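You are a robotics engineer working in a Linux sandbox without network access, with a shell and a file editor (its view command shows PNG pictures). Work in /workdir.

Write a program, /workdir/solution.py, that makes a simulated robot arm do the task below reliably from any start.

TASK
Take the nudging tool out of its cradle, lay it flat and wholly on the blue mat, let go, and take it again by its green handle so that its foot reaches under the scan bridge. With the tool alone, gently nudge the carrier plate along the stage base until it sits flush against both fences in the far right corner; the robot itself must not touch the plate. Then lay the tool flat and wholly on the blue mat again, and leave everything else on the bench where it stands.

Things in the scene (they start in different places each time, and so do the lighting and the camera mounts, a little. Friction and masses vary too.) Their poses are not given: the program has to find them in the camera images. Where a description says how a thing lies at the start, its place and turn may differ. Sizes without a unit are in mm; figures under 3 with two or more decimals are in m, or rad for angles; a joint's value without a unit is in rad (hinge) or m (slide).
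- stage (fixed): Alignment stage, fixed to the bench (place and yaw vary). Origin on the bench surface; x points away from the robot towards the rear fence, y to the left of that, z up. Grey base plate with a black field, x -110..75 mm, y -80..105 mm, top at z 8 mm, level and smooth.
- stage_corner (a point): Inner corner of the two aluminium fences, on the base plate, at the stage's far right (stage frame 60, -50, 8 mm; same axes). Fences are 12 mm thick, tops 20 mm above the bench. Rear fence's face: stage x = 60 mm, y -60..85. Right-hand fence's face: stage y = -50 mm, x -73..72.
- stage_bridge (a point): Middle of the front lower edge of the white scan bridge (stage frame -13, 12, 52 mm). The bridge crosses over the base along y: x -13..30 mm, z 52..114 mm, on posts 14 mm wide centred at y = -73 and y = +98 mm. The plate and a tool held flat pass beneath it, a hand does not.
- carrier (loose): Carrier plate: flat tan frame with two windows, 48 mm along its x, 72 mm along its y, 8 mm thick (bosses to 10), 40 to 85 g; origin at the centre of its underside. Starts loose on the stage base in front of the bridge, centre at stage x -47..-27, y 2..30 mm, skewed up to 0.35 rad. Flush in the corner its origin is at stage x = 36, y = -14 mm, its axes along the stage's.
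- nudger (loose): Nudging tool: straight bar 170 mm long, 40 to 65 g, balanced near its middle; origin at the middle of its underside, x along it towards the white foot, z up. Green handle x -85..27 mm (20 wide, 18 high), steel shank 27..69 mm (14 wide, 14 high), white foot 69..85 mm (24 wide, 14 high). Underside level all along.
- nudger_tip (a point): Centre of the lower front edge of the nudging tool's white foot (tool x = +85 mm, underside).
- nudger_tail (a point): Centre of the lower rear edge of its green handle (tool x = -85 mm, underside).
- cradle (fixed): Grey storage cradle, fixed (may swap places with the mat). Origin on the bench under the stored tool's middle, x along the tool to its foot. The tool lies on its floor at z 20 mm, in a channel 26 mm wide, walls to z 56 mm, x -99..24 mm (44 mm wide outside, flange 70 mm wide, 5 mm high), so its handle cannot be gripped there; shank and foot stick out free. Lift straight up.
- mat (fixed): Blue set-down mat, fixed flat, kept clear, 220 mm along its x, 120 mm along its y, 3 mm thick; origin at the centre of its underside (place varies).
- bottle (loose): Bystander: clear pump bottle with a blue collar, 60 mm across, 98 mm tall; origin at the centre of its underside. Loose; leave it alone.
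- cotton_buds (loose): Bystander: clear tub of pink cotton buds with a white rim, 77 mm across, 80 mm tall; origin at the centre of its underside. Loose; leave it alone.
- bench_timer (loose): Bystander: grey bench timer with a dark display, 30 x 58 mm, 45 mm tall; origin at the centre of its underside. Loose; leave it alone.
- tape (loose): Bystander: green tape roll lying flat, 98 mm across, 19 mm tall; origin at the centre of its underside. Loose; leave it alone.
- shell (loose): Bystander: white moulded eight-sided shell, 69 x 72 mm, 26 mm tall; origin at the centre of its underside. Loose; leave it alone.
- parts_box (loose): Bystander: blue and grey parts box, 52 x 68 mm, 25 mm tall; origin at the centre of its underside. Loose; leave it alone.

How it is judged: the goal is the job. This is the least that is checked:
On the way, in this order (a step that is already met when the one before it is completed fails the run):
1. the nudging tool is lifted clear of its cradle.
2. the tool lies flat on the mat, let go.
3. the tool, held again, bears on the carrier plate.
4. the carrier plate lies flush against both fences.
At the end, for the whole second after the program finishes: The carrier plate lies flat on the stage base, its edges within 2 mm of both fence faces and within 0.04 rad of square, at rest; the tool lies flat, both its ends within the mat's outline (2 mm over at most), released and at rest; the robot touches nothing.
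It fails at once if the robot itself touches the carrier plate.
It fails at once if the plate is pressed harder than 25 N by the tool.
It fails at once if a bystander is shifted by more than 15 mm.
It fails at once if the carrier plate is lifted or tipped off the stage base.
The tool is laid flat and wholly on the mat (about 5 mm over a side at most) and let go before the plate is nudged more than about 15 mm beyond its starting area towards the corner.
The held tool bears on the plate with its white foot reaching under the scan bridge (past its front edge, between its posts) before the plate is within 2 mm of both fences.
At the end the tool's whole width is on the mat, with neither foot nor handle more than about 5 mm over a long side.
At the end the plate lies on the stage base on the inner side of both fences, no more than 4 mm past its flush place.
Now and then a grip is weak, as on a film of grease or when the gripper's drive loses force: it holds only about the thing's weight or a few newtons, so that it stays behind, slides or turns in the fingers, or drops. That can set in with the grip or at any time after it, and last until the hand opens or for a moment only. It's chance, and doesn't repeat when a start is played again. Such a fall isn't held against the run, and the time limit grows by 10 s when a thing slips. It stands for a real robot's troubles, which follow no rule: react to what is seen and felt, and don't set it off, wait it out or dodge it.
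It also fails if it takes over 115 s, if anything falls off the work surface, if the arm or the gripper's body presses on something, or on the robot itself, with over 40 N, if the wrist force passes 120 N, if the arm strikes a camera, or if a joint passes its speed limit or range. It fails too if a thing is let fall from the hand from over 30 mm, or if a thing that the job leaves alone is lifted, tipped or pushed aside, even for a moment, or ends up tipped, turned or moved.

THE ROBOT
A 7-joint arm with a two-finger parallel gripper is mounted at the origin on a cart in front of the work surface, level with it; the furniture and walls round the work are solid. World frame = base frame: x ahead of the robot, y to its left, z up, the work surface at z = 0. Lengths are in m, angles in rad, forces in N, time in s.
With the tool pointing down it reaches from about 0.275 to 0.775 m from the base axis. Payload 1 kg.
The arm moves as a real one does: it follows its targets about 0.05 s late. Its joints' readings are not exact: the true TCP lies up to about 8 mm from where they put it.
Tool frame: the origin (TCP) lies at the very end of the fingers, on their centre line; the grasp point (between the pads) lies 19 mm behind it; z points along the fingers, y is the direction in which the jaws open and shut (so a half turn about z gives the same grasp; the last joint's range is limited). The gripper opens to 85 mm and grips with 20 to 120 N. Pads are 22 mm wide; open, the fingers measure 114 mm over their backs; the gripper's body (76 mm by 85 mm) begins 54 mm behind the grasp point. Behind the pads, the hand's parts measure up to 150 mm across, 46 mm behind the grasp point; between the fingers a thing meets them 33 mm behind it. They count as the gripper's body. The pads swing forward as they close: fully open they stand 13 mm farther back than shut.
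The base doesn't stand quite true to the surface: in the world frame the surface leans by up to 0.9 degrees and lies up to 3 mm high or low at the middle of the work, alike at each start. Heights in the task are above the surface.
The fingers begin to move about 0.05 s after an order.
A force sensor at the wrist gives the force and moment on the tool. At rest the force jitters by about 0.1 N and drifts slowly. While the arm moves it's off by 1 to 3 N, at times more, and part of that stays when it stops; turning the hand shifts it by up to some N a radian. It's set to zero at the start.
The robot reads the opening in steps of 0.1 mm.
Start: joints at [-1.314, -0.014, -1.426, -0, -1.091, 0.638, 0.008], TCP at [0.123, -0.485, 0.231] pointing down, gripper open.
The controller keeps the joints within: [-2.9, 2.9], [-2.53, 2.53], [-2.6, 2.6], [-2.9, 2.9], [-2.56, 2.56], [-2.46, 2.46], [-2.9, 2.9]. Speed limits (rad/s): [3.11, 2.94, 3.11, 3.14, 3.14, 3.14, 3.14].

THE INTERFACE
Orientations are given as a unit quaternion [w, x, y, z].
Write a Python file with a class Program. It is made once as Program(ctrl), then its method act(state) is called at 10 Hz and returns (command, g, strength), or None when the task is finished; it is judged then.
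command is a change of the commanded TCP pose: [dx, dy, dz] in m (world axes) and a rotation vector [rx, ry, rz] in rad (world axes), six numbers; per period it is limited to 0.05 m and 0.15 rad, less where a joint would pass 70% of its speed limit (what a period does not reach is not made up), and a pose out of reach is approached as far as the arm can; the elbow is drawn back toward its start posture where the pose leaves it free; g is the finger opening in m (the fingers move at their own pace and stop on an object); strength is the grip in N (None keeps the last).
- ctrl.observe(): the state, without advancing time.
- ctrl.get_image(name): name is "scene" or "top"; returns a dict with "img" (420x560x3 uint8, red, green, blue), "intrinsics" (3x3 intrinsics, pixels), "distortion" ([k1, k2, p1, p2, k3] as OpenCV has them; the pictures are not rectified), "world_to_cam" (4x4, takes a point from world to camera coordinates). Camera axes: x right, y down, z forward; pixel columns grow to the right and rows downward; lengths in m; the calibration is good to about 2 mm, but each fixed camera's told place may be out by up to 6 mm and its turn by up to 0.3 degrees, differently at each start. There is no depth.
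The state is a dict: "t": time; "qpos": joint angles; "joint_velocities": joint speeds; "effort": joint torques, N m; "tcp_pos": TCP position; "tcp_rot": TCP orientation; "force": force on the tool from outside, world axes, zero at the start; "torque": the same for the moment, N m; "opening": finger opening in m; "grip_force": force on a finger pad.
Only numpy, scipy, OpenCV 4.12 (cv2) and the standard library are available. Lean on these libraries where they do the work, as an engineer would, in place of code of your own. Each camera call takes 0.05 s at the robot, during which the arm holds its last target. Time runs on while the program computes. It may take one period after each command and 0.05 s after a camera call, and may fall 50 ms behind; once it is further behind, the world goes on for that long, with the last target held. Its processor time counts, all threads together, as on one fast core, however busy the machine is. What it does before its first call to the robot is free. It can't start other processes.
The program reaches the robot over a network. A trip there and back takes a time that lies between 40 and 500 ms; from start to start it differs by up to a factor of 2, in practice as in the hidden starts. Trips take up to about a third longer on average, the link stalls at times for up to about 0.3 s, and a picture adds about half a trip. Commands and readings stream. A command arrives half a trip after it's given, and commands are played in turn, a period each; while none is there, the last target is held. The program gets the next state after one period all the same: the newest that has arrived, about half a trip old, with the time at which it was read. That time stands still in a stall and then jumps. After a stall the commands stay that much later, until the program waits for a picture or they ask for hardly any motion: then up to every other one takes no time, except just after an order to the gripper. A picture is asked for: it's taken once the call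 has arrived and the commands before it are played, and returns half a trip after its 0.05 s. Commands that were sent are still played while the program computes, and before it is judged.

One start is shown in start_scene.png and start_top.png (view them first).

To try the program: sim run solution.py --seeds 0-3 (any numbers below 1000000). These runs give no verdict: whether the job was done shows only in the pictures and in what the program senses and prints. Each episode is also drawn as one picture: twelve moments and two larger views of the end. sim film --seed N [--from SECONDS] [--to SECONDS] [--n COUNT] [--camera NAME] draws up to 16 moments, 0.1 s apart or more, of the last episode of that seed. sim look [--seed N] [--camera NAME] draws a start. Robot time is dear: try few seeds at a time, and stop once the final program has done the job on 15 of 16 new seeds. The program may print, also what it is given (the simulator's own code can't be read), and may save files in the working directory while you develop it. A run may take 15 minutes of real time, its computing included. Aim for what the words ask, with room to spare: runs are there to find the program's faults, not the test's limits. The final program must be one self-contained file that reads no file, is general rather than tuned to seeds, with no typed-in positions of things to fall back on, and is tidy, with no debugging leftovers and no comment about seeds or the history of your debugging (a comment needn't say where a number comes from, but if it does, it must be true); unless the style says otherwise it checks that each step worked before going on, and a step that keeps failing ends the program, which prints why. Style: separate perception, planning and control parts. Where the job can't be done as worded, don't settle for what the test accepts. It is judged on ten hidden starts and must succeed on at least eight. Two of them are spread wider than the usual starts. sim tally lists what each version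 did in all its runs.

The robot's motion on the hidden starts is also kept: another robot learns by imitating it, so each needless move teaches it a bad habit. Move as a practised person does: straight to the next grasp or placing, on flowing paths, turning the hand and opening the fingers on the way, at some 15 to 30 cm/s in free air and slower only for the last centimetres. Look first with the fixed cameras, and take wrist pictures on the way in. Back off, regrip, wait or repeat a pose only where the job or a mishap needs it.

View /workdir/start_scene.png

View /workdir/start_top.png

```bash
cd /workdir; ls -la; sim --help; sim run --help; sim look --help; sim film --help; nproc; python3 -V
```

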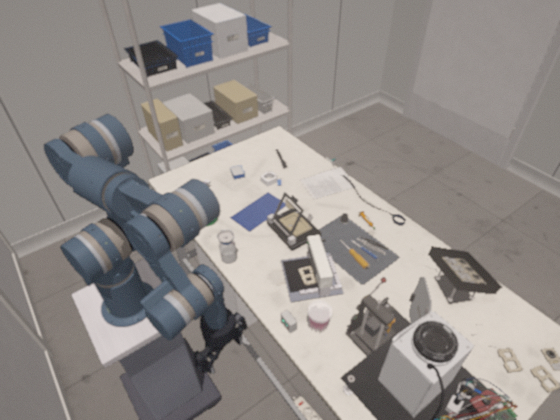

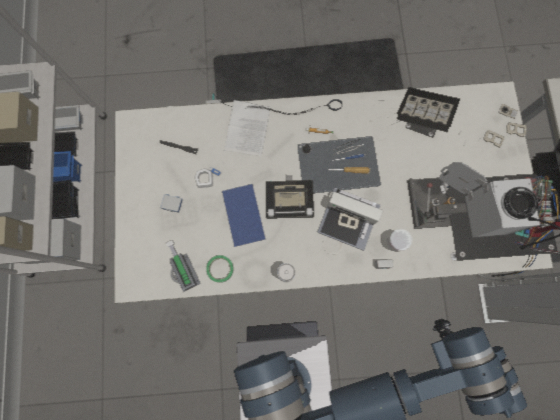

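```text
total 700
drwxr-xr-x  3 agent agent   4096 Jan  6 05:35 .
drwxr-xr-x 23 root  root    4096 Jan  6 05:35 ..
drwxr-xr-x  2 agent agent   4096 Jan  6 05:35 pics
-rw-r--r--  1 agent agent 363699 Jan  1  1970 start_scene.png
-rw-r--r--  1 agent agent 337694 Jan  1  1970 start_top.png
usage: sim [-h] {run,look,film,tally} ...

positional arguments:
  {run,look,film,tally}

options:
  -h, --help            show this help message and exit
usage: sim run [-h] [--seeds SEEDS] [--film] program

positional arguments:
  program

options:
  -h, --help     show this help message and exit
  --seeds SEEDS
  --film
usage: sim look [-h] [--seed SEED] [--camera CAMERA]

options:
  -h, --help       show this help message and exit
  --seed SEED
  --camera CAMERA
usage: sim film [-h] [--seed SEED] [--from START] [--to STOP] [--n N]
                [--camera CAMERA]

options:
  -h, --help       show this help message and exit
  --seed SEED
  --from START
  --to STOP
  --n N
  --camera CAMERA
4
Python 3.13.15
```

```bash
cd /workdir; ls pics; python3 -c "
import cv2
a=cv2.imread('start_top.png');b=cv2.imread('start_scene.png')
cv2.imwrite('pics/z1.png',cv2.resize(a[140:310,140:430],None,fx=5,fy=5,interpolation=cv2.INTER_CUBIC))
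cv2.imwrite('pics/z2.png',cv2.resize(b[150:350,160:400],None,fx=5,fy=5,interpolation=cv2.INTER_CUBIC))
"
mkdir -p data
cat > probe.py <<'E'
import numpy as np, pickle, os, time
class Program:
    def __init__(s,c):
        s.c=c; s.n=0
    def act(s,st):
        if s.n==0:
            d={'st':st}
            for k in ('top','scene'):
                d[k]=[]
                for i in range(2):
                    d[k].append(s.c.get_image(k)); print(k,s.c.observe()['t'])
            i=len(os.listdir('data'))
            pickle.dump(d,open('data/p%03d.pkl'%i,'wb'))
            if i==0:
                print(st); print({k:{a:b for a,b in d[k][0].items() if a!='img'} for k in ('top','scene')})
        return None
E
sim run probe.py --seeds 0-1; ls pics data
```

View /workdir/pics/z1.png

View /workdir/pics/z2.png

```text
seed 0: ran (2.49 s)
  peaks (forces smoothed over 0.04 s; joint_speed as a share of its limit): {'wrist_N': 0.02, 'joint_speed': 0.0}
  printed:
    top 0.1917
    top 0.5167
    scene 0.8417
    scene 1.125
    {'t': 0.0, 'qpos': array([-1.31443059e+00, -1.37661656e-02, -1.42671504e+00,  6.65970956e-05,
           -1.09149241e+00,  6.38318600e-01,  7.65743756e-03]), 'joint_velocities': array([-8.23751641e-04, -3.61566527e-04, -1.00287365e-03,  5.17089504e-05,
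            6.98496463e-04,  9.23608252e-04,  2.02309380e-04]), 'effort': array([-1.65709110e-02, -3.53530528e+01,  2.89460207e+01, -1.05945596e+00,
            1.92249720e+00,  1.91382106e-02,  1.89432676e-02]), 'tcp_pos': array([ 0.12305615, -0.48431471,  0.23071896]), 'tcp_rot': array([-3.80877739e-04,  7.89354790e-01, -6.13937027e-01, -4.43421738e-04]), 'force': array([0., 0., 0.]), 'torque': array([-0.00252992, -0.00163645, -0.00380541]), 'grip_force': 0.0, 'opening': 0.085432}
    {'top': {'intrinsics': array([[431.79795788,   0.        , 280.98642398],
           [  0.        , 431.79795788, 206.58632529],
           [  0.        ,   0.        ,   1.        ]]), 'distortion': array([-0.00181143,  0.        ,  0.        ,  0.        ,  0.        ]), 'world_to_cam': array([[-0.00327124, -0.99997843, -0.00569564, -0.00787898],
           [-0.9777537 ,  0.004393  , -0.2097103 ,  0.61972422],
           [ 0.2097308 ,  0.00488292, -0.97774698,  1.47011644],
           [ 0.        ,  0.        ,  0.        ,  1.        ]])}, 'scene': {'intrinsics': array([[404.51167041,   0.        , 276.97724414],
           [  0.        , 404.51167041, 216.48509028],
           [  0.        ,   0.        ,   1.        ]]), 'distortion': array([-0.02369768,  0.        ,  0.        ,  0.        ,  0.        ]), 'world_to_cam': array([[ 0.8139334 , -0.58013485, -0.0309188 , -0.50226442],
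           [-0.42224004, -0.55417352, -0.71735978,  0.27539316],
           [ 0.39903103,  0.59693824, -0.6960165 ,  1.37469573],
           [ 0.        ,  0.        ,  0.        ,  1.        ]])}}
seed 1: ran (3.04 s)
  peaks (forces smoothed over 0.04 s; joint_speed as a share of its limit): {'wrist_N': 0.02, 'joint_speed': 0.0}
  printed:
    top 0.2917
    top 0.725
    scene 1.1333
    scene 1.6083
2 run
data:
p000.pkl
p001.pkl

pics:
z1.png
z2.png
```

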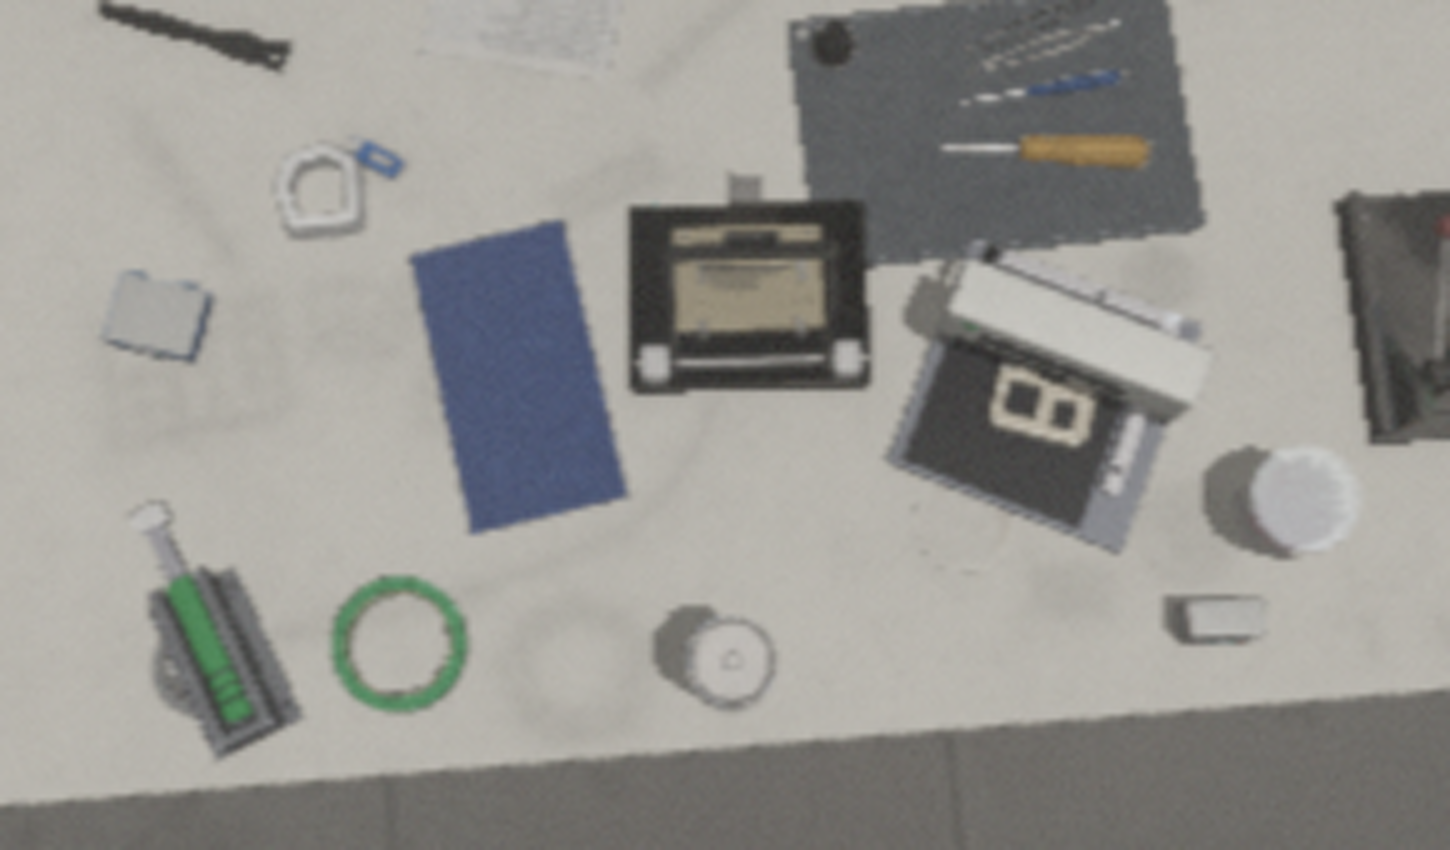

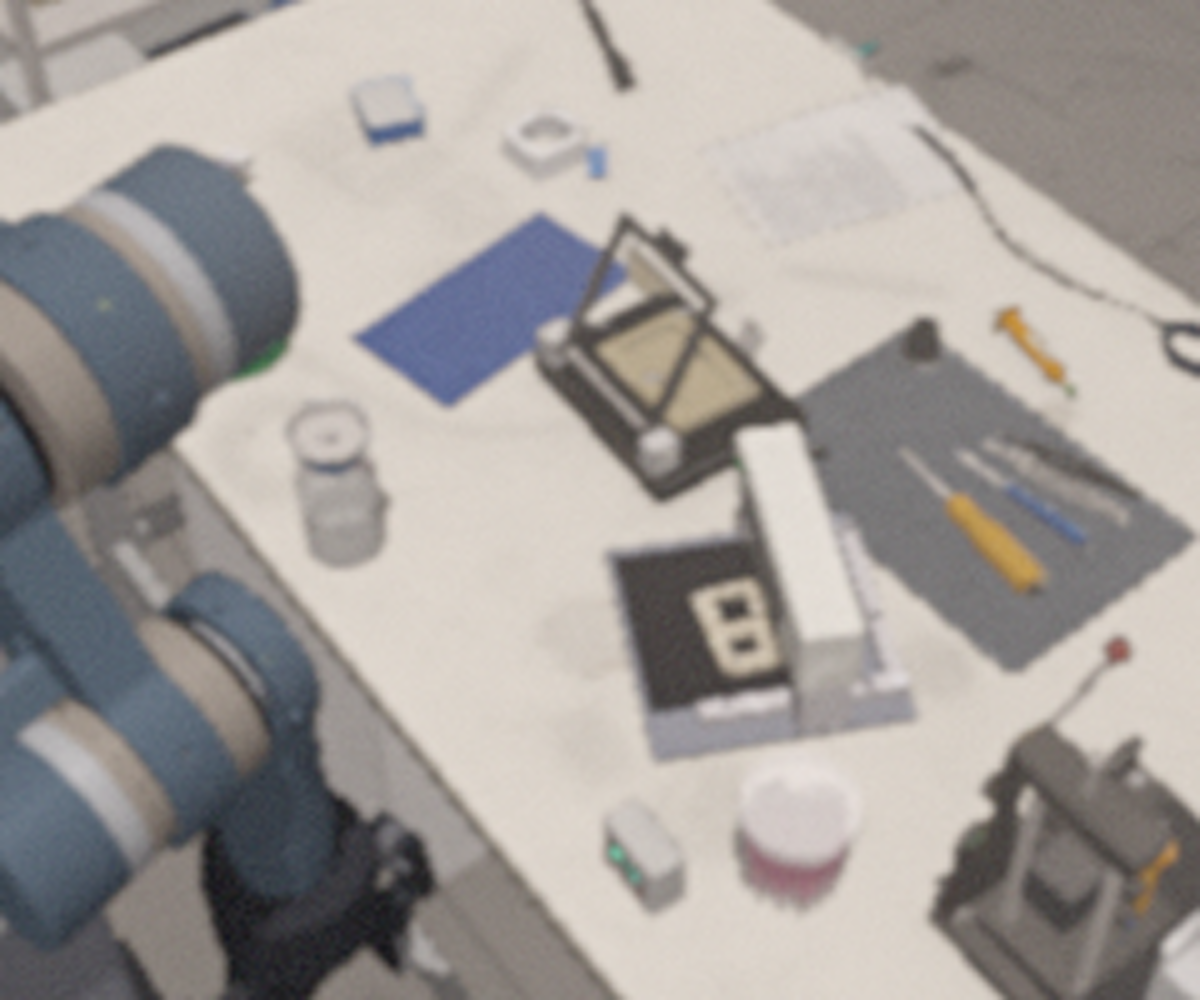

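```bash
cd /workdir; sim look --seed 2; ls -la . pics; sed -i 's/range(2)/range(1)/; s/; print(k,s.c.observe()\[.t.\])//' probe.py; sim run probe.py --seeds 2-23 | grep ran; cat > util.py <<'E'
import numpy as np, cv2, pickle
def load(i): return pickle.load(open('data/p%03d.pkl'%i,'rb'))
def proj(c,P):
    T=c['world_to_cam']; return cv2.projectPoints(np.asarray(P,float).reshape(-1,3),cv2.Rodrigues(T[:3,:3])[0],T[:3,3],c['intrinsics'],c['distortion'])[0].reshape(-1,2)
def ortho(c,z=0,x=(0.2,0.85),y=(-0.6,0.65),r=0.002):
    X,Y=np.meshgrid(np.arange(x[1],x[0],-r),np.arange(y[1],y[0],-r),indexing='ij')
    uv=proj(c,np.stack([X,Y,X*0+z],-1)).reshape(*X.shape,2).astype('f4')
    return cv2.remap(c['img'],uv[...,0],uv[...,1],cv2.INTER_CUBIC)[...,::-1].copy()
E
python3 -c "
from util import *
for k in range(2):
  im=[ortho(load(i)['top'][0]) for i in range(12*k,12*k+12)]
  cv2.imwrite('pics/o%d.png'%k,np.vstack([np.hstack(im[j:j+3]) for j in range(0,12,3)]))
"
```

View /workdir/pics/o0.png

View /workdir/pics/o1.png

```text
picture: /workdir/pics/look_1.png
.:
total 708
drwxr-xr-x  4 agent agent   4096 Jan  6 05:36 .
drwxr-xr-x 23 root  root    4096 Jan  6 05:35 ..
drwxr-xr-x  2 agent agent   4096 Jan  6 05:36 data
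drwxr-xr-x  2 agent agent   4096 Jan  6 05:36 pics
-rw-r--r--  1 agent agent    578 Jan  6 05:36 probe.py
-rw-r--r--  1 agent agent 363699 Jan  1  1970 start_scene.png
-rw-r--r--  1 agent agent 337694 Jan  1  1970 start_top.png

pics:
total 2376
drwxr-xr-x 2 agent agent    4096 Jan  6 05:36 .
drwxr-xr-x 4 agent agent    4096 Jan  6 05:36 ..
-rw-r--r-- 1 agent agent  379133 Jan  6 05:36 look_1.png
-rw-r--r-- 1 agent agent  934538 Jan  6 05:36 z1.png
-rw-r--r-- 1 agent agent 1102242 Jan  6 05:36 z2.png
seed 2: ran (1.99 s)
seed 3: ran (2.1 s)
seed 4: ran (1.92 s)
seed 5: ran (1.92 s)
seed 6: ran (2.06 s)
seed 7: ran (1.92 s)
seed 8: ran (2.06 s)
seed 9: ran (2.02 s)
seed 10: ran (2.04 s)
seed 11: ran (2.04 s)
seed 12: ran (1.94 s)
seed 13: ran (2.11 s)
seed 14: ran (1.97 s)
seed 15: ran (1.96 s)
seed 16: ran (1.92 s)
seed 17: ran (1.85 s)
seed 18: ran (2.12 s)
seed 19: ran (1.97 s)
seed 20: ran (1.83 s)
seed 21: ran (2.03 s)
seed 22: ran (2.11 s)
seed 23: ran (1.82 s)
```

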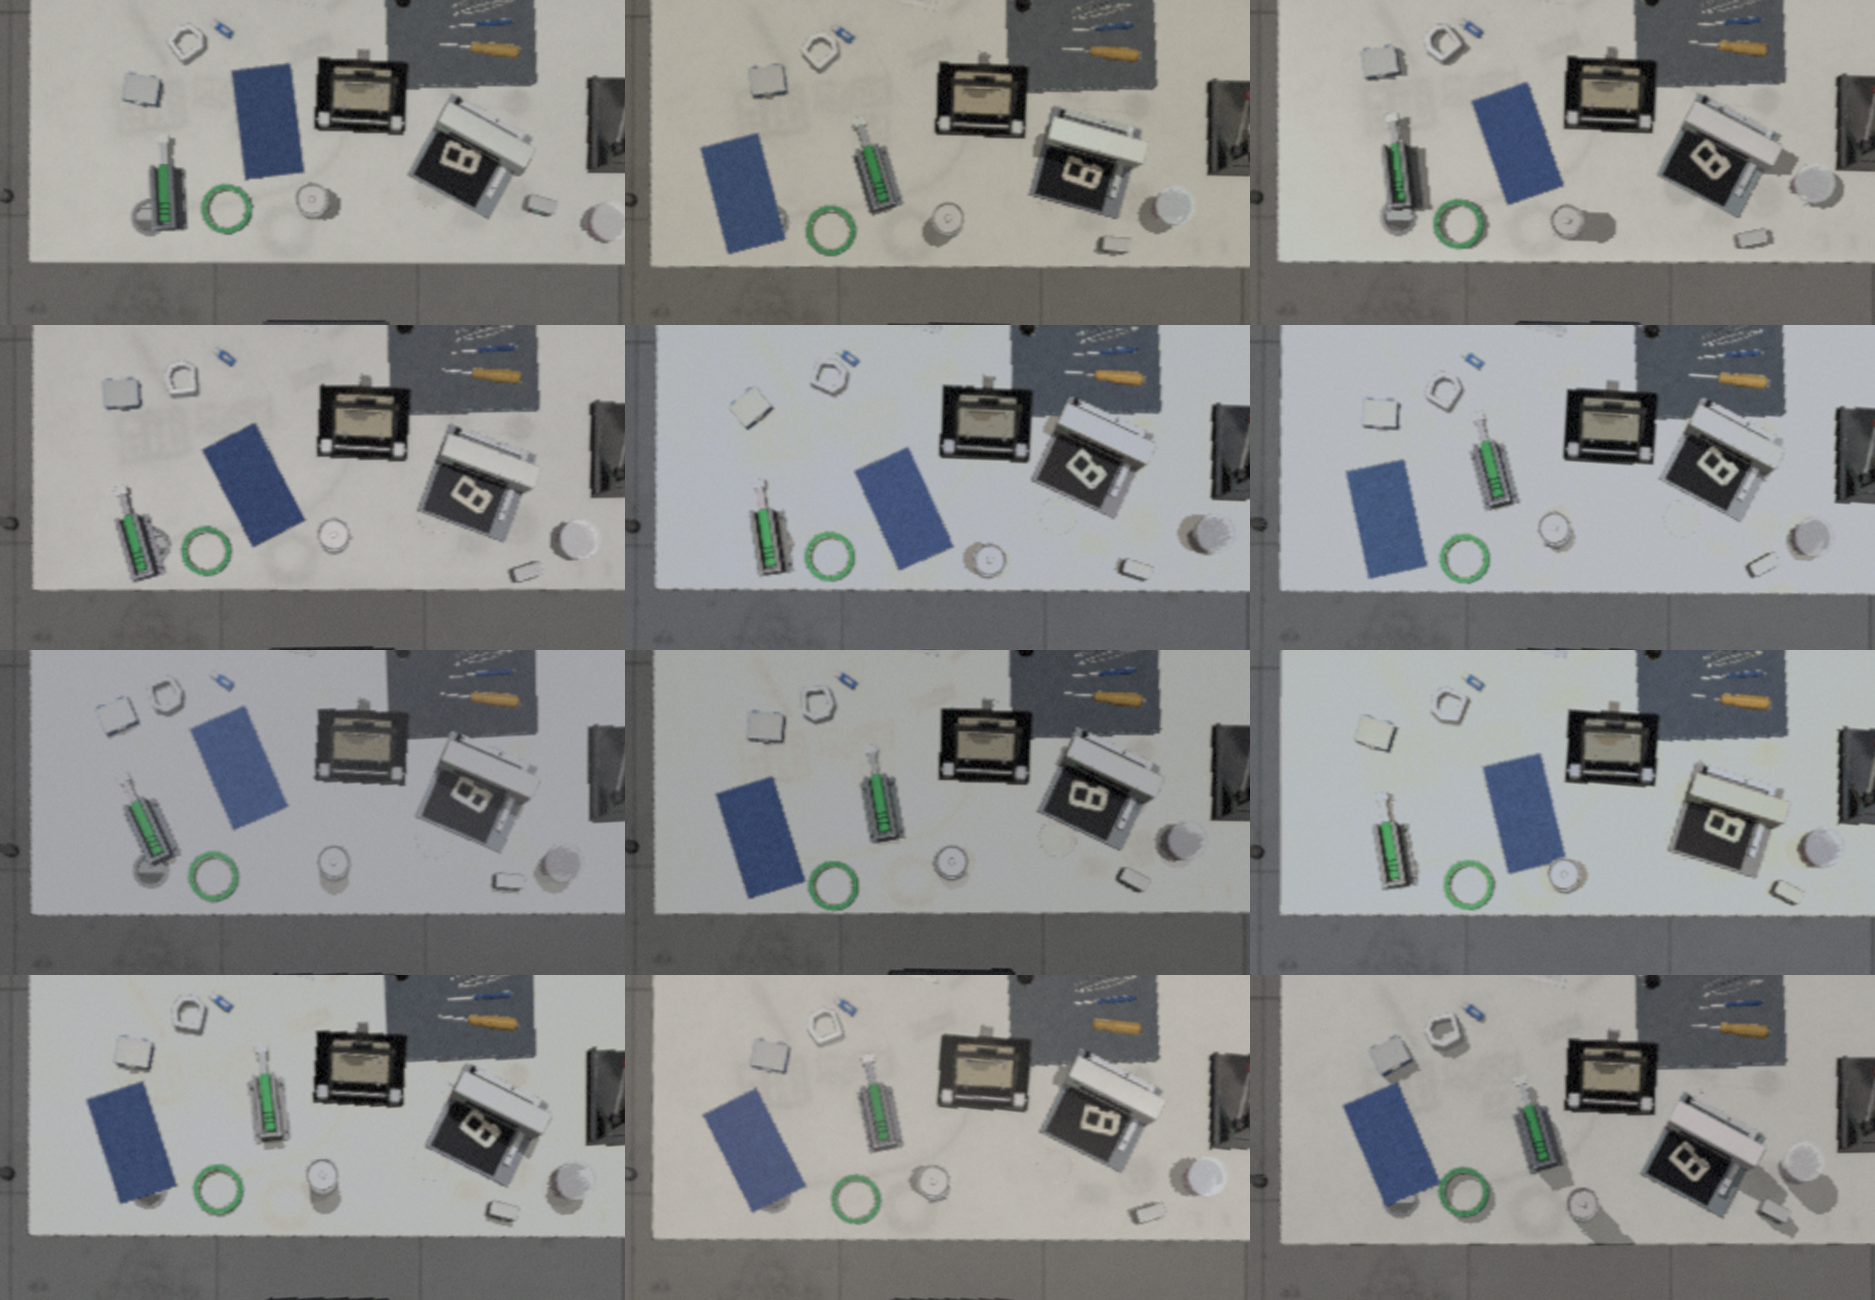

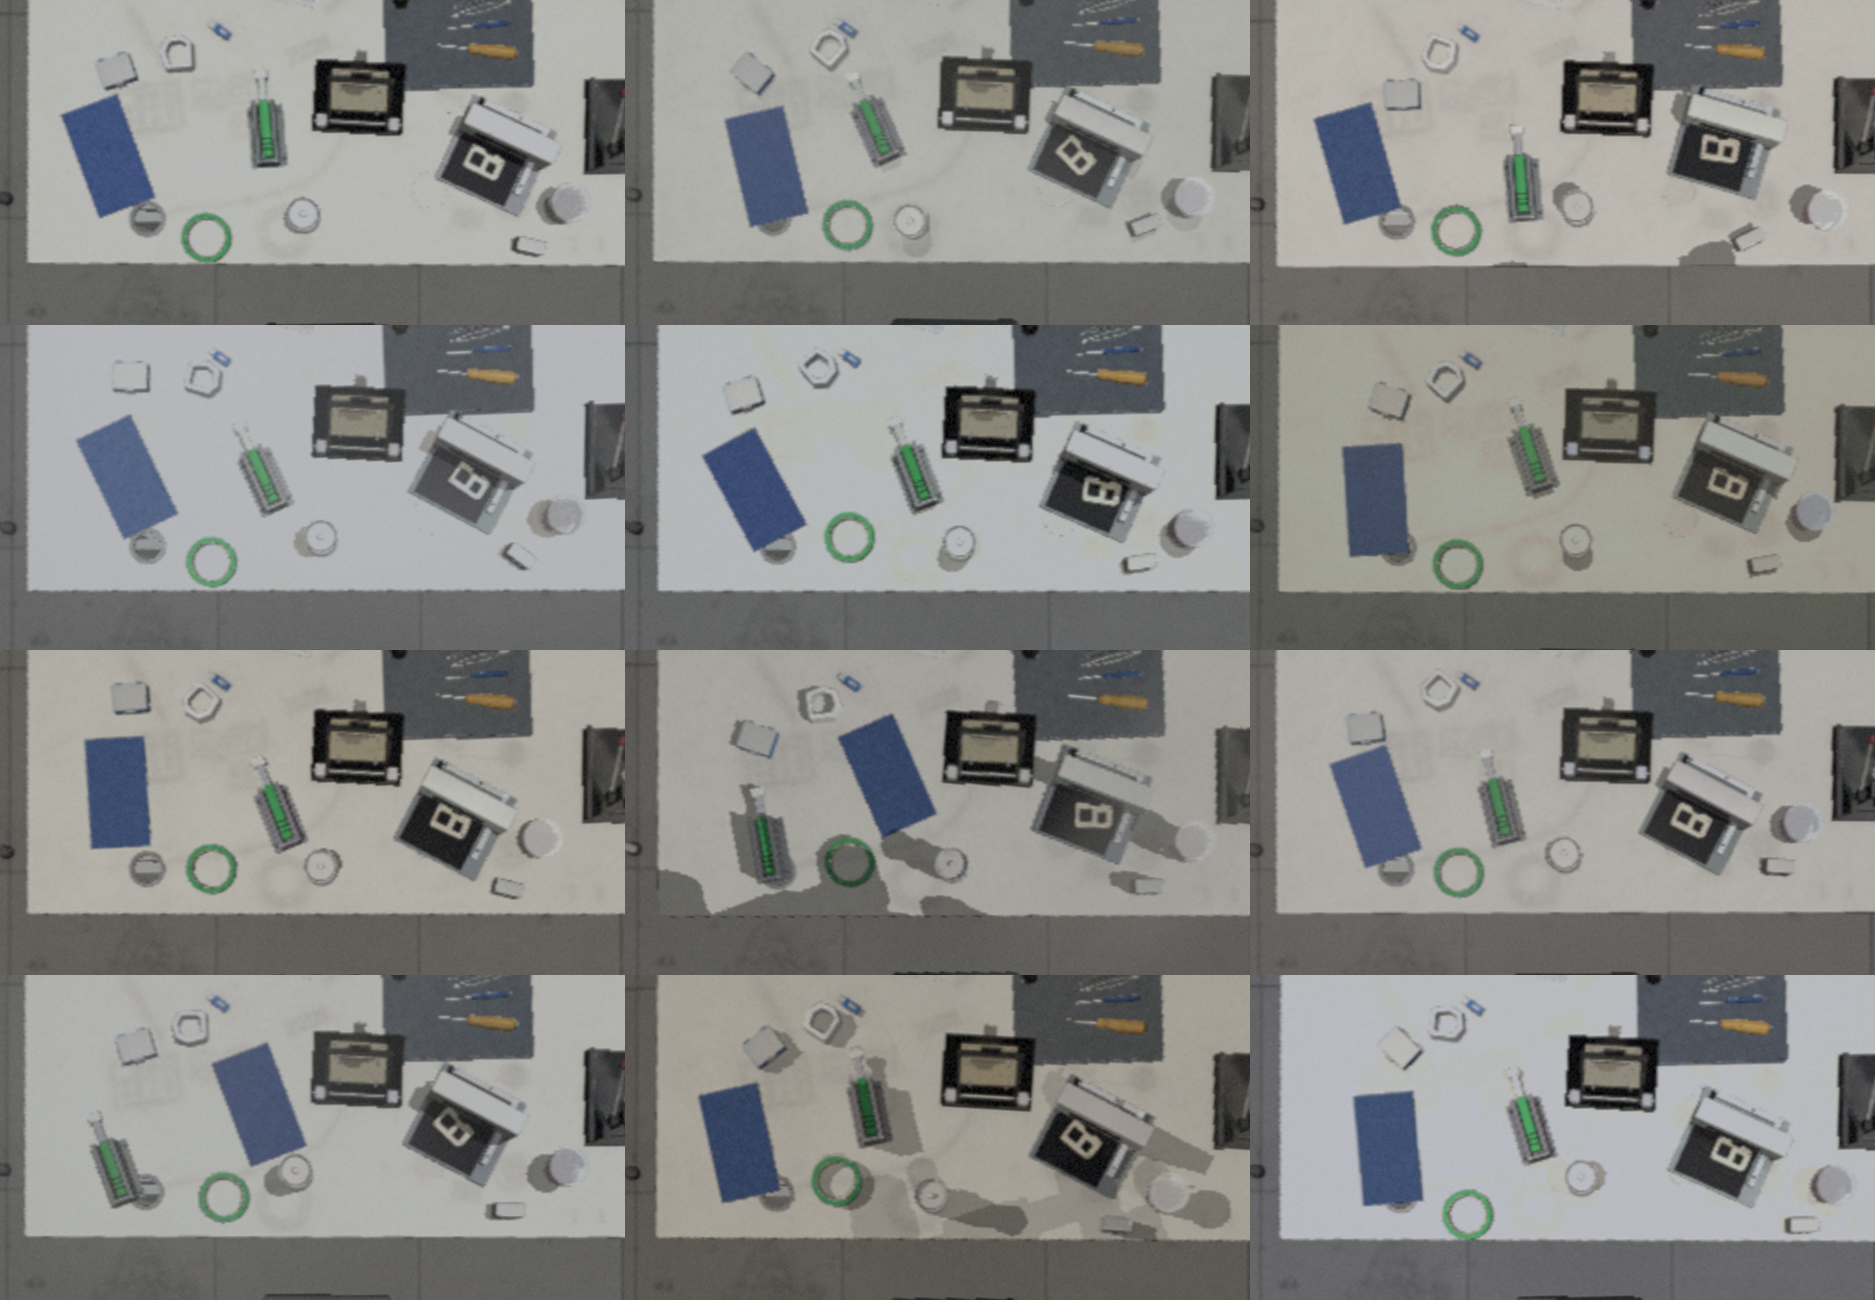

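```bash
cd /workdir; python3 -c "
from util import *
rows=[]
for i in (0,1,6,19):
  d=load(i); r=[]
  for k,P in (('top',(0.56,-0.32,0.03)),('scene',(0.56,-0.32,0.03)),('top',(0.5,0.25,0.03))):
    c=d[k][0]; u,v=proj(c,P)[0].astype(int)
    w=45 if P[1]<0 else 65
    r.append(cv2.resize(c['img'][v-42:v+42,u-w:u+w,::-1],None,fx=6,fy=6,interpolation=cv2.INTER_NEAREST))
  rows.append(np.hstack(r))
cv2.imwrite('pics/z1.png',np.vstack(rows[:2]));cv2.imwrite('pics/z2.png',np.vstack(rows[2:]))
for i in range(8):
  d=load(i)
  for k in ('top','scene'):
    T=d[k][0]['world_to_cam'];print(k,np.round(-T[:3,:3].T@T[:3,3],3),np.round(d[k][0]['intrinsics'][[0,0,1],[0,2,2]],1),d[k][0]['distortion'][0].round(3),end=' ')
  print(d['st']['tcp_pos'].round(4))
"
```

View /workdir/pics/z1.png

View /workdir/pics/z2.png

```text
top [ 0.298 -0.018  1.567] [431.8 281.  206.6] -0.002 scene [-0.023 -0.959  1.139] [404.5 277.  216.5] -0.024 [ 0.1231 -0.4843  0.2307]
top [ 0.297 -0.028  1.563] [431.8 281.  206.6] -0.002 scene [-0.007 -0.941  1.142] [404.5 277.  216.5] -0.024 [ 0.123  -0.4843  0.2307]
top [ 0.284 -0.036  1.592] [431.8 281.  206.6] -0.002 scene [-0.028 -0.96   1.147] [404.5 277.  216.5] -0.024 [ 0.1231 -0.4842  0.2307]
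top [ 0.299 -0.037  1.586] [431.8 281.  206.6] -0.002 scene [-0.019 -0.948  1.152] [404.5 277.  216.5] -0.024 [ 0.1231 -0.4843  0.2307]
top [ 0.274 -0.03   1.589] [431.8 281.  206.6] -0.002 scene [-0.017 -0.932  1.14 ] [404.5 277.  216.5] -0.024 [ 0.1231 -0.4843  0.2307]
top [ 0.3   -0.03   1.559] [431.8 281.  206.6] -0.002 scene [-0.012 -0.937  1.163] [404.5 277.  216.5] -0.024 [ 0.1231 -0.4843  0.2307]
top [ 0.282 -0.049  1.59 ] [431.8 281.  206.6] -0.002 scene [-0.006 -0.932  1.164] [404.5 277.  216.5] -0.024 [ 0.123  -0.4842  0.2307]
top [ 0.299 -0.019  1.56 ] [431.8 281.  206.6] -0.002 scene [-0.037 -0.953  1.136] [404.5 277.  216.5] -0.024 [ 0.123  -0.4843  0.2307]
```

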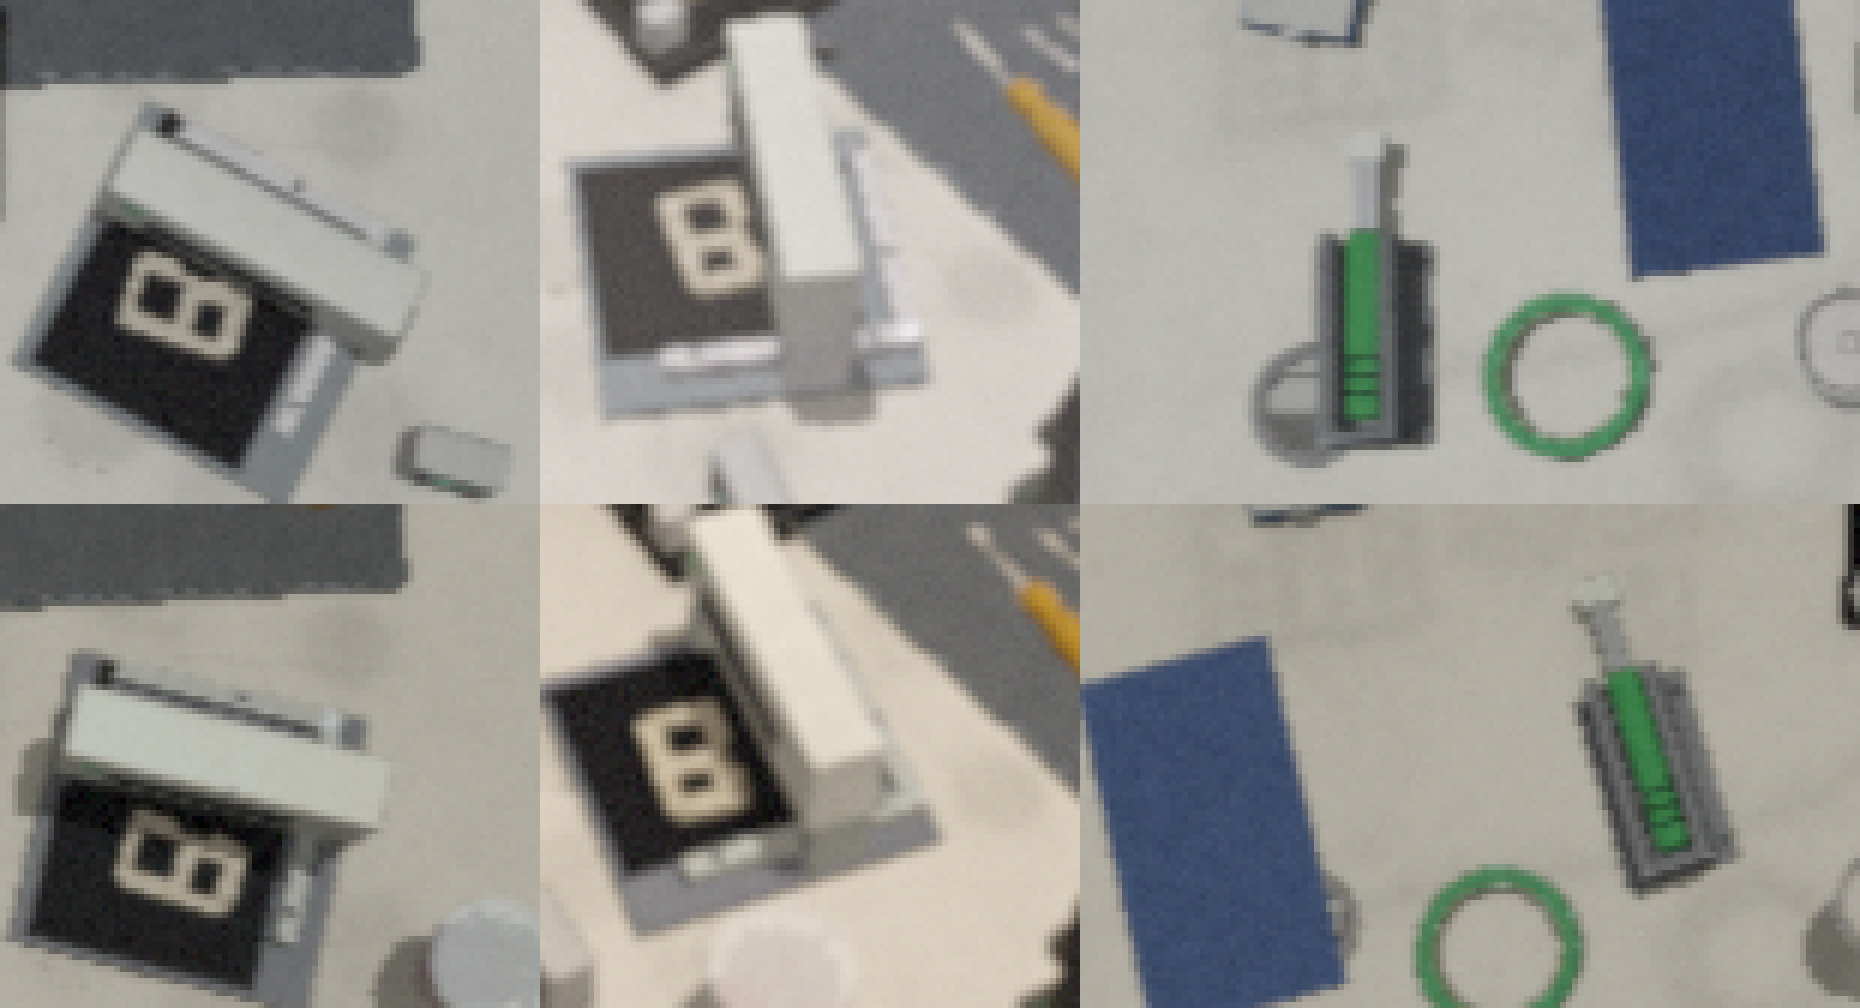

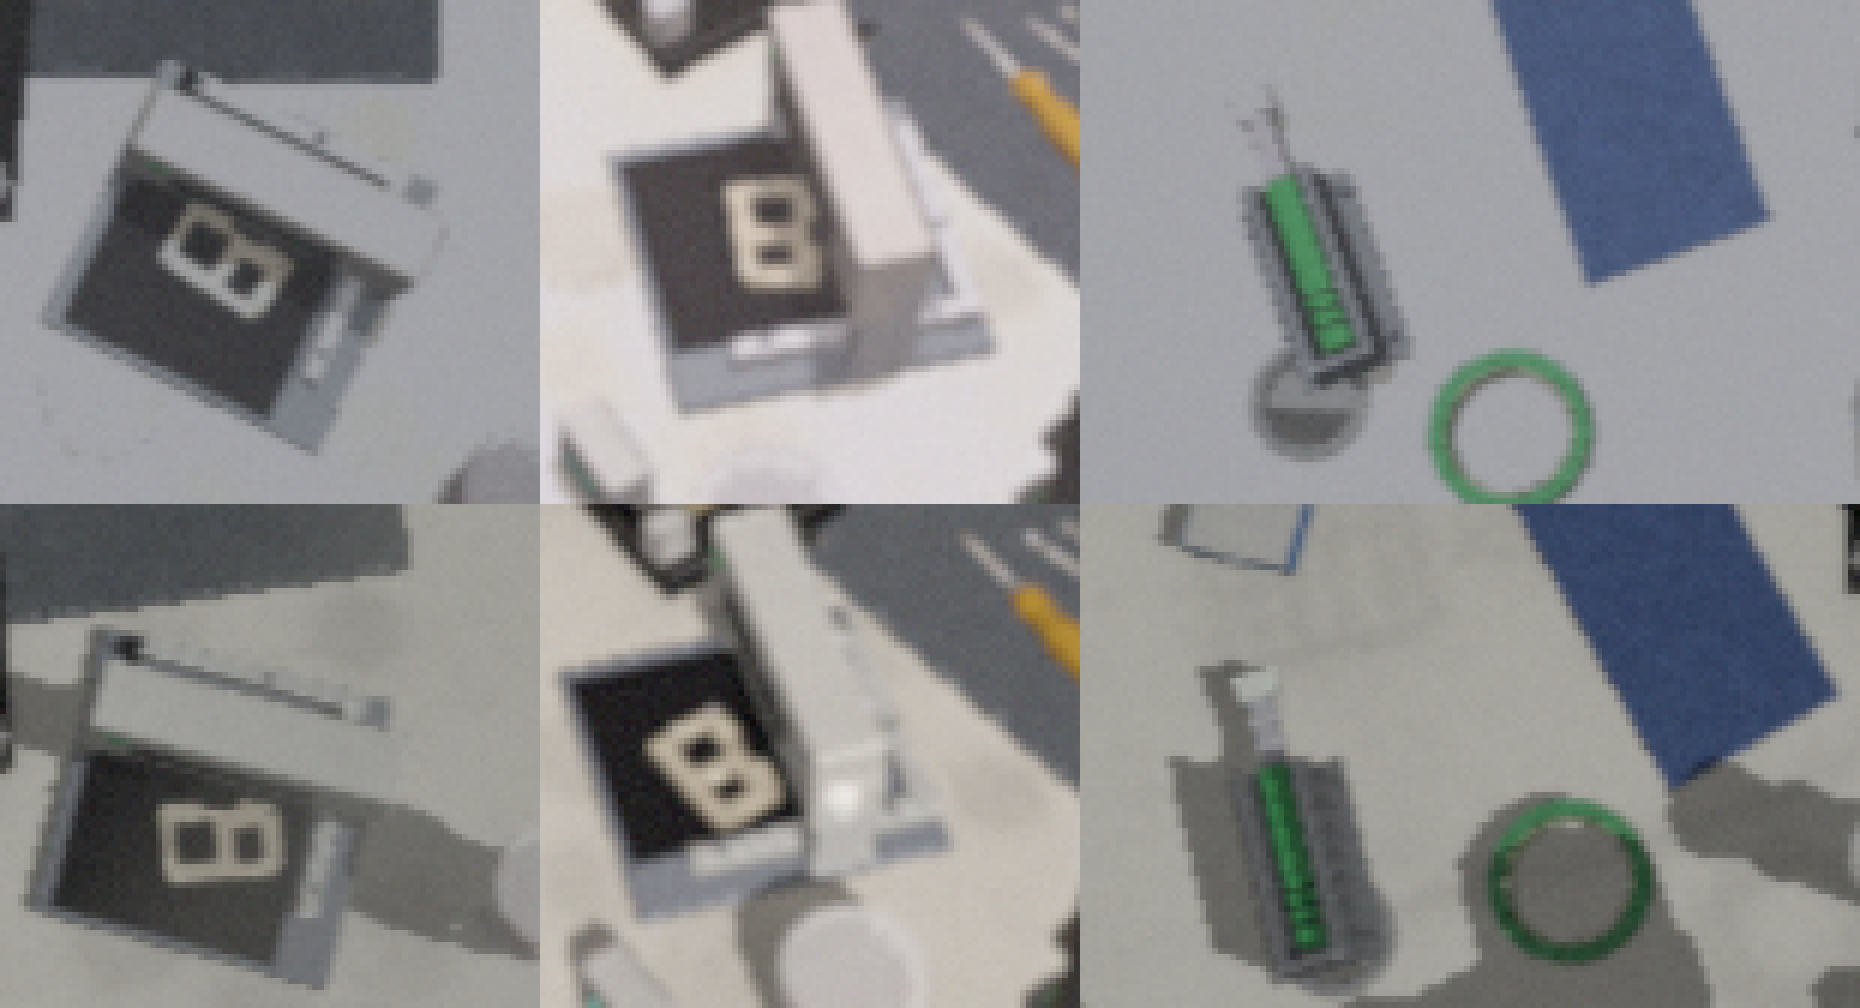

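```bash
cd /workdir; cat > perc.py <<'E'
import numpy as np, cv2
MM=1e-3
def rot2(a):
    return np.array([[np.cos(a),-np.sin(a)],[np.sin(a),np.cos(a)]])
class View:
    def __init__(self, shot):
        self.K=shot['intrinsics']; self.dist=shot['distortion']; self.T=shot['world_to_cam']
        self.eye=-self.T[:3,:3].T@self.T[:3,3]
        r,g,b=cv2.split(shot['img'].astype(np.float32))
        self.rgb=shot['img']
        self.grey=(r+g+b)/3
        self.green=g-(r+b)/2
        self.greenness=(g-np.maximum(r,b))/(self.grey+20)
        self.blue=b-r
        self.blueness=(b-np.maximum(r,g))/(self.grey+20)
    def project(self,P):
        c=P@self.T[:3,:3].T+self.T[:3,3]
        n=c[...,:2]/c[...,2:]
        r2=(n*n).sum(-1,keepdims=True)
        n=n*(1+r2*(self.dist[0]+r2*(self.dist[1]+r2*self.dist[4])))
        return n*self.K[[0,1],[0,1]]+self.K[:2,2]
    def sample(self,ch,P):
        uv=self.project(P).astype(np.float32)
        return cv2.remap(ch,uv[...,0],uv[...,1],cv2.INTER_CUBIC,borderMode=cv2.BORDER_REPLICATE)
def edge(a,b,z,step=3*MM):
    a,b=np.array(a)*MM,np.array(b)*MM
    L=np.linalg.norm(b-a); t=(b-a)/L
    p=np.linspace(a,b,max(2,int(L/step)+1))
    return np.c_[p,np.full(len(p),z*MM),np.tile([-t[1],t[0]],(len(p),1))]
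def fit(view,ch,E,pose,reach=(8,5,4,4),floor=3):
    pose=np.array(pose,float)
    for r in reach:
        R=rot2(pose[2]); arm=E[:,:2]@R.T; n=E[:,3:]@R.T
        s=np.arange(-r-2,r+2.1)*MM
        xy=(pose[:2]+arm)[:,None]+n[:,None]*s[None,:,None]
        prof=view.sample(ch,np.dstack([xy,np.broadcast_to(E[:,2:3],xy.shape[:2])]))
        g=np.maximum(prof[:,4:]-prof[:,:-4],0)
        pk=g.max(1)
        w=np.maximum(g-.6*pk[:,None],0)
        off=(w*s[2:-2]).sum(1)/(w.sum(1)+1e-9)
        w0=np.clip(pk/floor-1,0,1)
        J=np.c_[n,arm[:,0]*n[:,1]-arm[:,1]*n[:,0]]
        d=np.zeros(3); w=w0
        for _ in range(4):
            d=np.linalg.solve((J.T*w)@J+np.diag([1e-2,1e-2,1e-5]),(J.T*w)@off)
            res=off-J@d
            w=w0/(1+(res/(1.5*MM))**2)
        pose+=d
    return pose,np.mean((w0>.5)&(abs(res)<2*MM)),res
STEP=4*MM
GX,GY=np.meshgrid(np.arange(.2,.9,STEP),np.arange(-.7,.7,STEP),indexing='ij')
def plan(view,ch,z): return view.sample(ch,np.dstack([GX,GY,GX*0+z]))
def kernels(boxes,yaws,half):
    k=int(half*MM/STEP); a=np.arange(-k,k+1)*STEP/MM
    P=np.dstack(np.meshgrid(a,a,indexing='ij')); out=[]
    for y in yaws:
        q=P@rot2(y); K=np.zeros(q.shape[:2],np.float32)
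        for x0,x1,y0,y1,v in boxes:
            m=np.clip(np.minimum(q[...,0]-x0,x1-q[...,0])/4+.5,0,1)*np.clip(np.minimum(q[...,1]-y0,y1-q[...,1])/4+.5,0,1)
            K+=v*m/m.sum()
        out.append((y,K))
    return out
def search(im,ks):
    best=(-1e9,None)
    for y,K in ks:
        s=cv2.filter2D(im,-1,K); i=np.unravel_index(s.argmax(),s.shape)
        if s[i]>best[0]: best=(s[i],np.array([GX[i],GY[i],y]))
    return best
E
cat > t1.py <<'E'
from util import *; from perc import *; import time
ks=kernels([(-102,-80,-45,90,-2),(-80,-10,70,90,-1),(-80,-10,-47,-38,-1),(-130,-112,-70,100,1),(-100,-20,-78,-54,1),(-100,-20,100,115,1),(-47,-27,-5,35,.3),(15,50,-60,90,.7)],np.arange(-1.2,.61,.08),170)
F=np.vstack([edge((-105,-45),(-105,90),8),edge((-100,97),(-20,97),8),edge((-78,-50),(-100,-50),8)])
acc={'top':0,'scene':0}
for i in range(24):
    d=load(i); v=View(d['top'][0]); t=time.time()
    sc,p=search(np.log(plan(v,v.grey,.008).clip(0)+20),ks)
    q,f,res=fit(v,v.grey,F,p); t=time.time()-t
    v2=View(d['scene'][0]); q2,f2,_=fit(v2,v2.grey,F,q,(20,12,8,5,4))
    print(i,round(sc,2),p.round(3),q.round(3),f.round(2),((q2-q)*1e3).round(1),f2.round(2),round(t,3))
    X,Y=np.meshgrid(np.arange(100,-130,-.25),np.arange(130,-110,-.25),indexing='ij')
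    for k,vv,qq in(('top',v,q),('scene',v2,q2)):
      P=np.dstack([X,Y])*MM@rot2(qq[2]).T+qq[:2]
      acc[k]=acc[k]+vv.sample(vv.rgb,np.dstack([P,X*0+.008]))/24.
im=np.hstack([acc['top'],acc['scene']]).astype('u1')[...,::-1].copy()
cv2.imwrite('pics/z1.png',im)
for k in acc:
  g=acc[k].mean(2)
  for name,prof,ax in(('x',g[:,400:600].mean(1),X[:,0]),('y@-90',g[740:790].mean(0),Y[0]),('y@-60',g[620:660].mean(0),Y[0])):
    dg=prof[4:]-prof[:-4]
    from scipy.signal import find_peaks
    print(k,name,[(float(ax[j+2]),round(dg[j],1).item()) for j in find_peaks(abs(dg),prominence=2.5)[0]])
E
python3 t1.py
```

View /workdir/pics/z1.png

```text
0 4.76 [ 0.552 -0.304 -0.48 ] [ 0.546 -0.311 -0.505] 0.9 [-2.8  6.4  1.7] 0.89 0.071
1 4.65 [ 0.544 -0.28  -0.24 ] [ 0.542 -0.276 -0.239] 0.94 [  3.2 -19.  -52.5] 0.86 0.07
2 4.85 [ 0.552 -0.3   -0.48 ] [ 0.548 -0.308 -0.485] 0.89 [-6.3  7.3  2. ] 0.89 0.069
3 3.33 [ 0.656 -0.104 -1.2  ] [ 0.643 -0.105 -1.414] 0.32 [  -9.2   30.  -181.9] 0.86 0.067
4 3.73 [ 0.6   -0.296 -0.4  ] [ 0.595 -0.305 -0.437] 0.9 [1.8 1.  6.3] 0.88 0.07
5 4.36 [ 0.596 -0.308 -0.48 ] [ 0.59  -0.314 -0.486] 0.9 [ 1.4  1.2 -7.5] 0.9 0.067
6 2.86 [ 0.58  -0.316 -0.4  ] [ 0.577 -0.321 -0.403] 0.89 [  0.5   9.6 -11.6] 0.89 0.066
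7 4.04 [ 0.588 -0.312 -0.4  ] [ 0.582 -0.318 -0.442] 0.9 [ -8.4   1.9 -13.3] 0.89 0.067
8 3.91 [ 0.524 -0.312 -0.32 ] [ 0.522 -0.32  -0.307] 0.9 [ 7.2  3.6 -1.1] 0.89 0.067
9 4.17 [ 0.564 -0.336 -0.48 ] [ 0.56  -0.343 -0.462] 0.91 [ -8.    5.9 -13.9] 0.88 0.066
10 3.34 [ 0.592 -0.32  -0.48 ] [ 0.587 -0.322 -0.471] 0.89 [ 5.8  7.8 -2. ] 0.9 0.068
11 5.07 [ 0.504 -0.268 -0.48 ] [ 0.501 -0.276 -0.493] 0.89 [ 0.5  0.3 -4.1] 0.89 0.066
12 3.91 [ 0.556 -0.356 -0.4  ] [ 0.549 -0.362 -0.436] 0.89 [ 1.4 -8.3 -8.4] 0.88 0.068
13 2.85 [ 0.568 -0.292 -0.48 ] [ 0.562 -0.298 -0.481] 0.77 [-0.5  0.3 35.2] 0.88 0.067
14 4.06 [ 0.584 -0.308 -0.24 ] [ 0.578 -0.316 -0.285] 0.89 [ -0.9   5.7 -19.1] 0.9 0.067
15 2.34 [ 0.568 -0.304 -0.48 ] [ 0.557 -0.308 -0.493] 0.9 [  8.5  -7.4 -10.9] 0.88 0.066
16 3.94 [ 0.552 -0.316 -0.4  ] [ 0.546 -0.319 -0.411] 0.91 [  6.4  10.8 -12.3] 0.85 0.067
17 3.1 [ 0.568 -0.328 -0.4  ] [ 0.565 -0.334 -0.414] 0.89 [ 7.6  0.6 -3.6] 0.88 0.067
18 4.61 [ 0.524 -0.272 -0.48 ] [ 0.527 -0.271 -0.47 ] 0.98 [ -2.1 -14.8 -17.2] 0.9 0.069
19 3.25 [ 0.656 -0.104 -1.2  ] [ 0.647 -0.11  -1.357] 0.35 [   3.    28.3 -129.5] 0.63 0.064
20 3.79 [ 0.536 -0.264 -0.48 ] [ 0.528 -0.271 -0.519] 0.89 [-9.1 -6.8 31.6] 0.88 0.065
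21 3.47 [ 0.564 -0.292 -0.48 ] [ 0.556 -0.295 -0.465] 0.85 [  4.7   0.4 -13.8] 0.89 0.067
22 4.85 [ 0.54  -0.296 -0.48 ] [ 0.536 -0.301 -0.472] 0.88 [  1.   10.1 -10.6] 0.9 0.068
23 3.89 [ 0.516 -0.324 -0.48 ] [ 0.517 -0.328 -0.42 ] 0.89 [-5.8  3.2 -4.9] 0.88 0.068
top x [(63.0, -9.4), (57.0, 8.3), (12.5, -10.2), (-12.75, 5.1), (-58.5, -4.2), (-105.0, 11.5), (-112.75, 8.7)]
top y@-90 [(108.0, -6.0), (96.5, -11.1), (-41.25, 10.3), (-77.75, 4.8)]
top y@-60 [(108.5, -6.2), (96.25, -11.8), (-5.5, -4.0), (-40.75, 8.5), (-48.75, 8.9), (-61.25, -5.7), (-77.75, 4.9)]
scene x [(63.5, -5.1), (55.25, 2.8), (11.0, -5.0), (-13.0, 4.8), (-64.0, -4.6), (-103.75, 10.7)]
scene y@-90 [(96.25, -10.4), (-43.0, 9.7), (-84.25, 7.5)]
scene y@-60 [(97.25, -10.5), (-3.5, -3.9), (-38.0, 13.4), (-54.5, -6.9), (-83.75, 7.3)]
```

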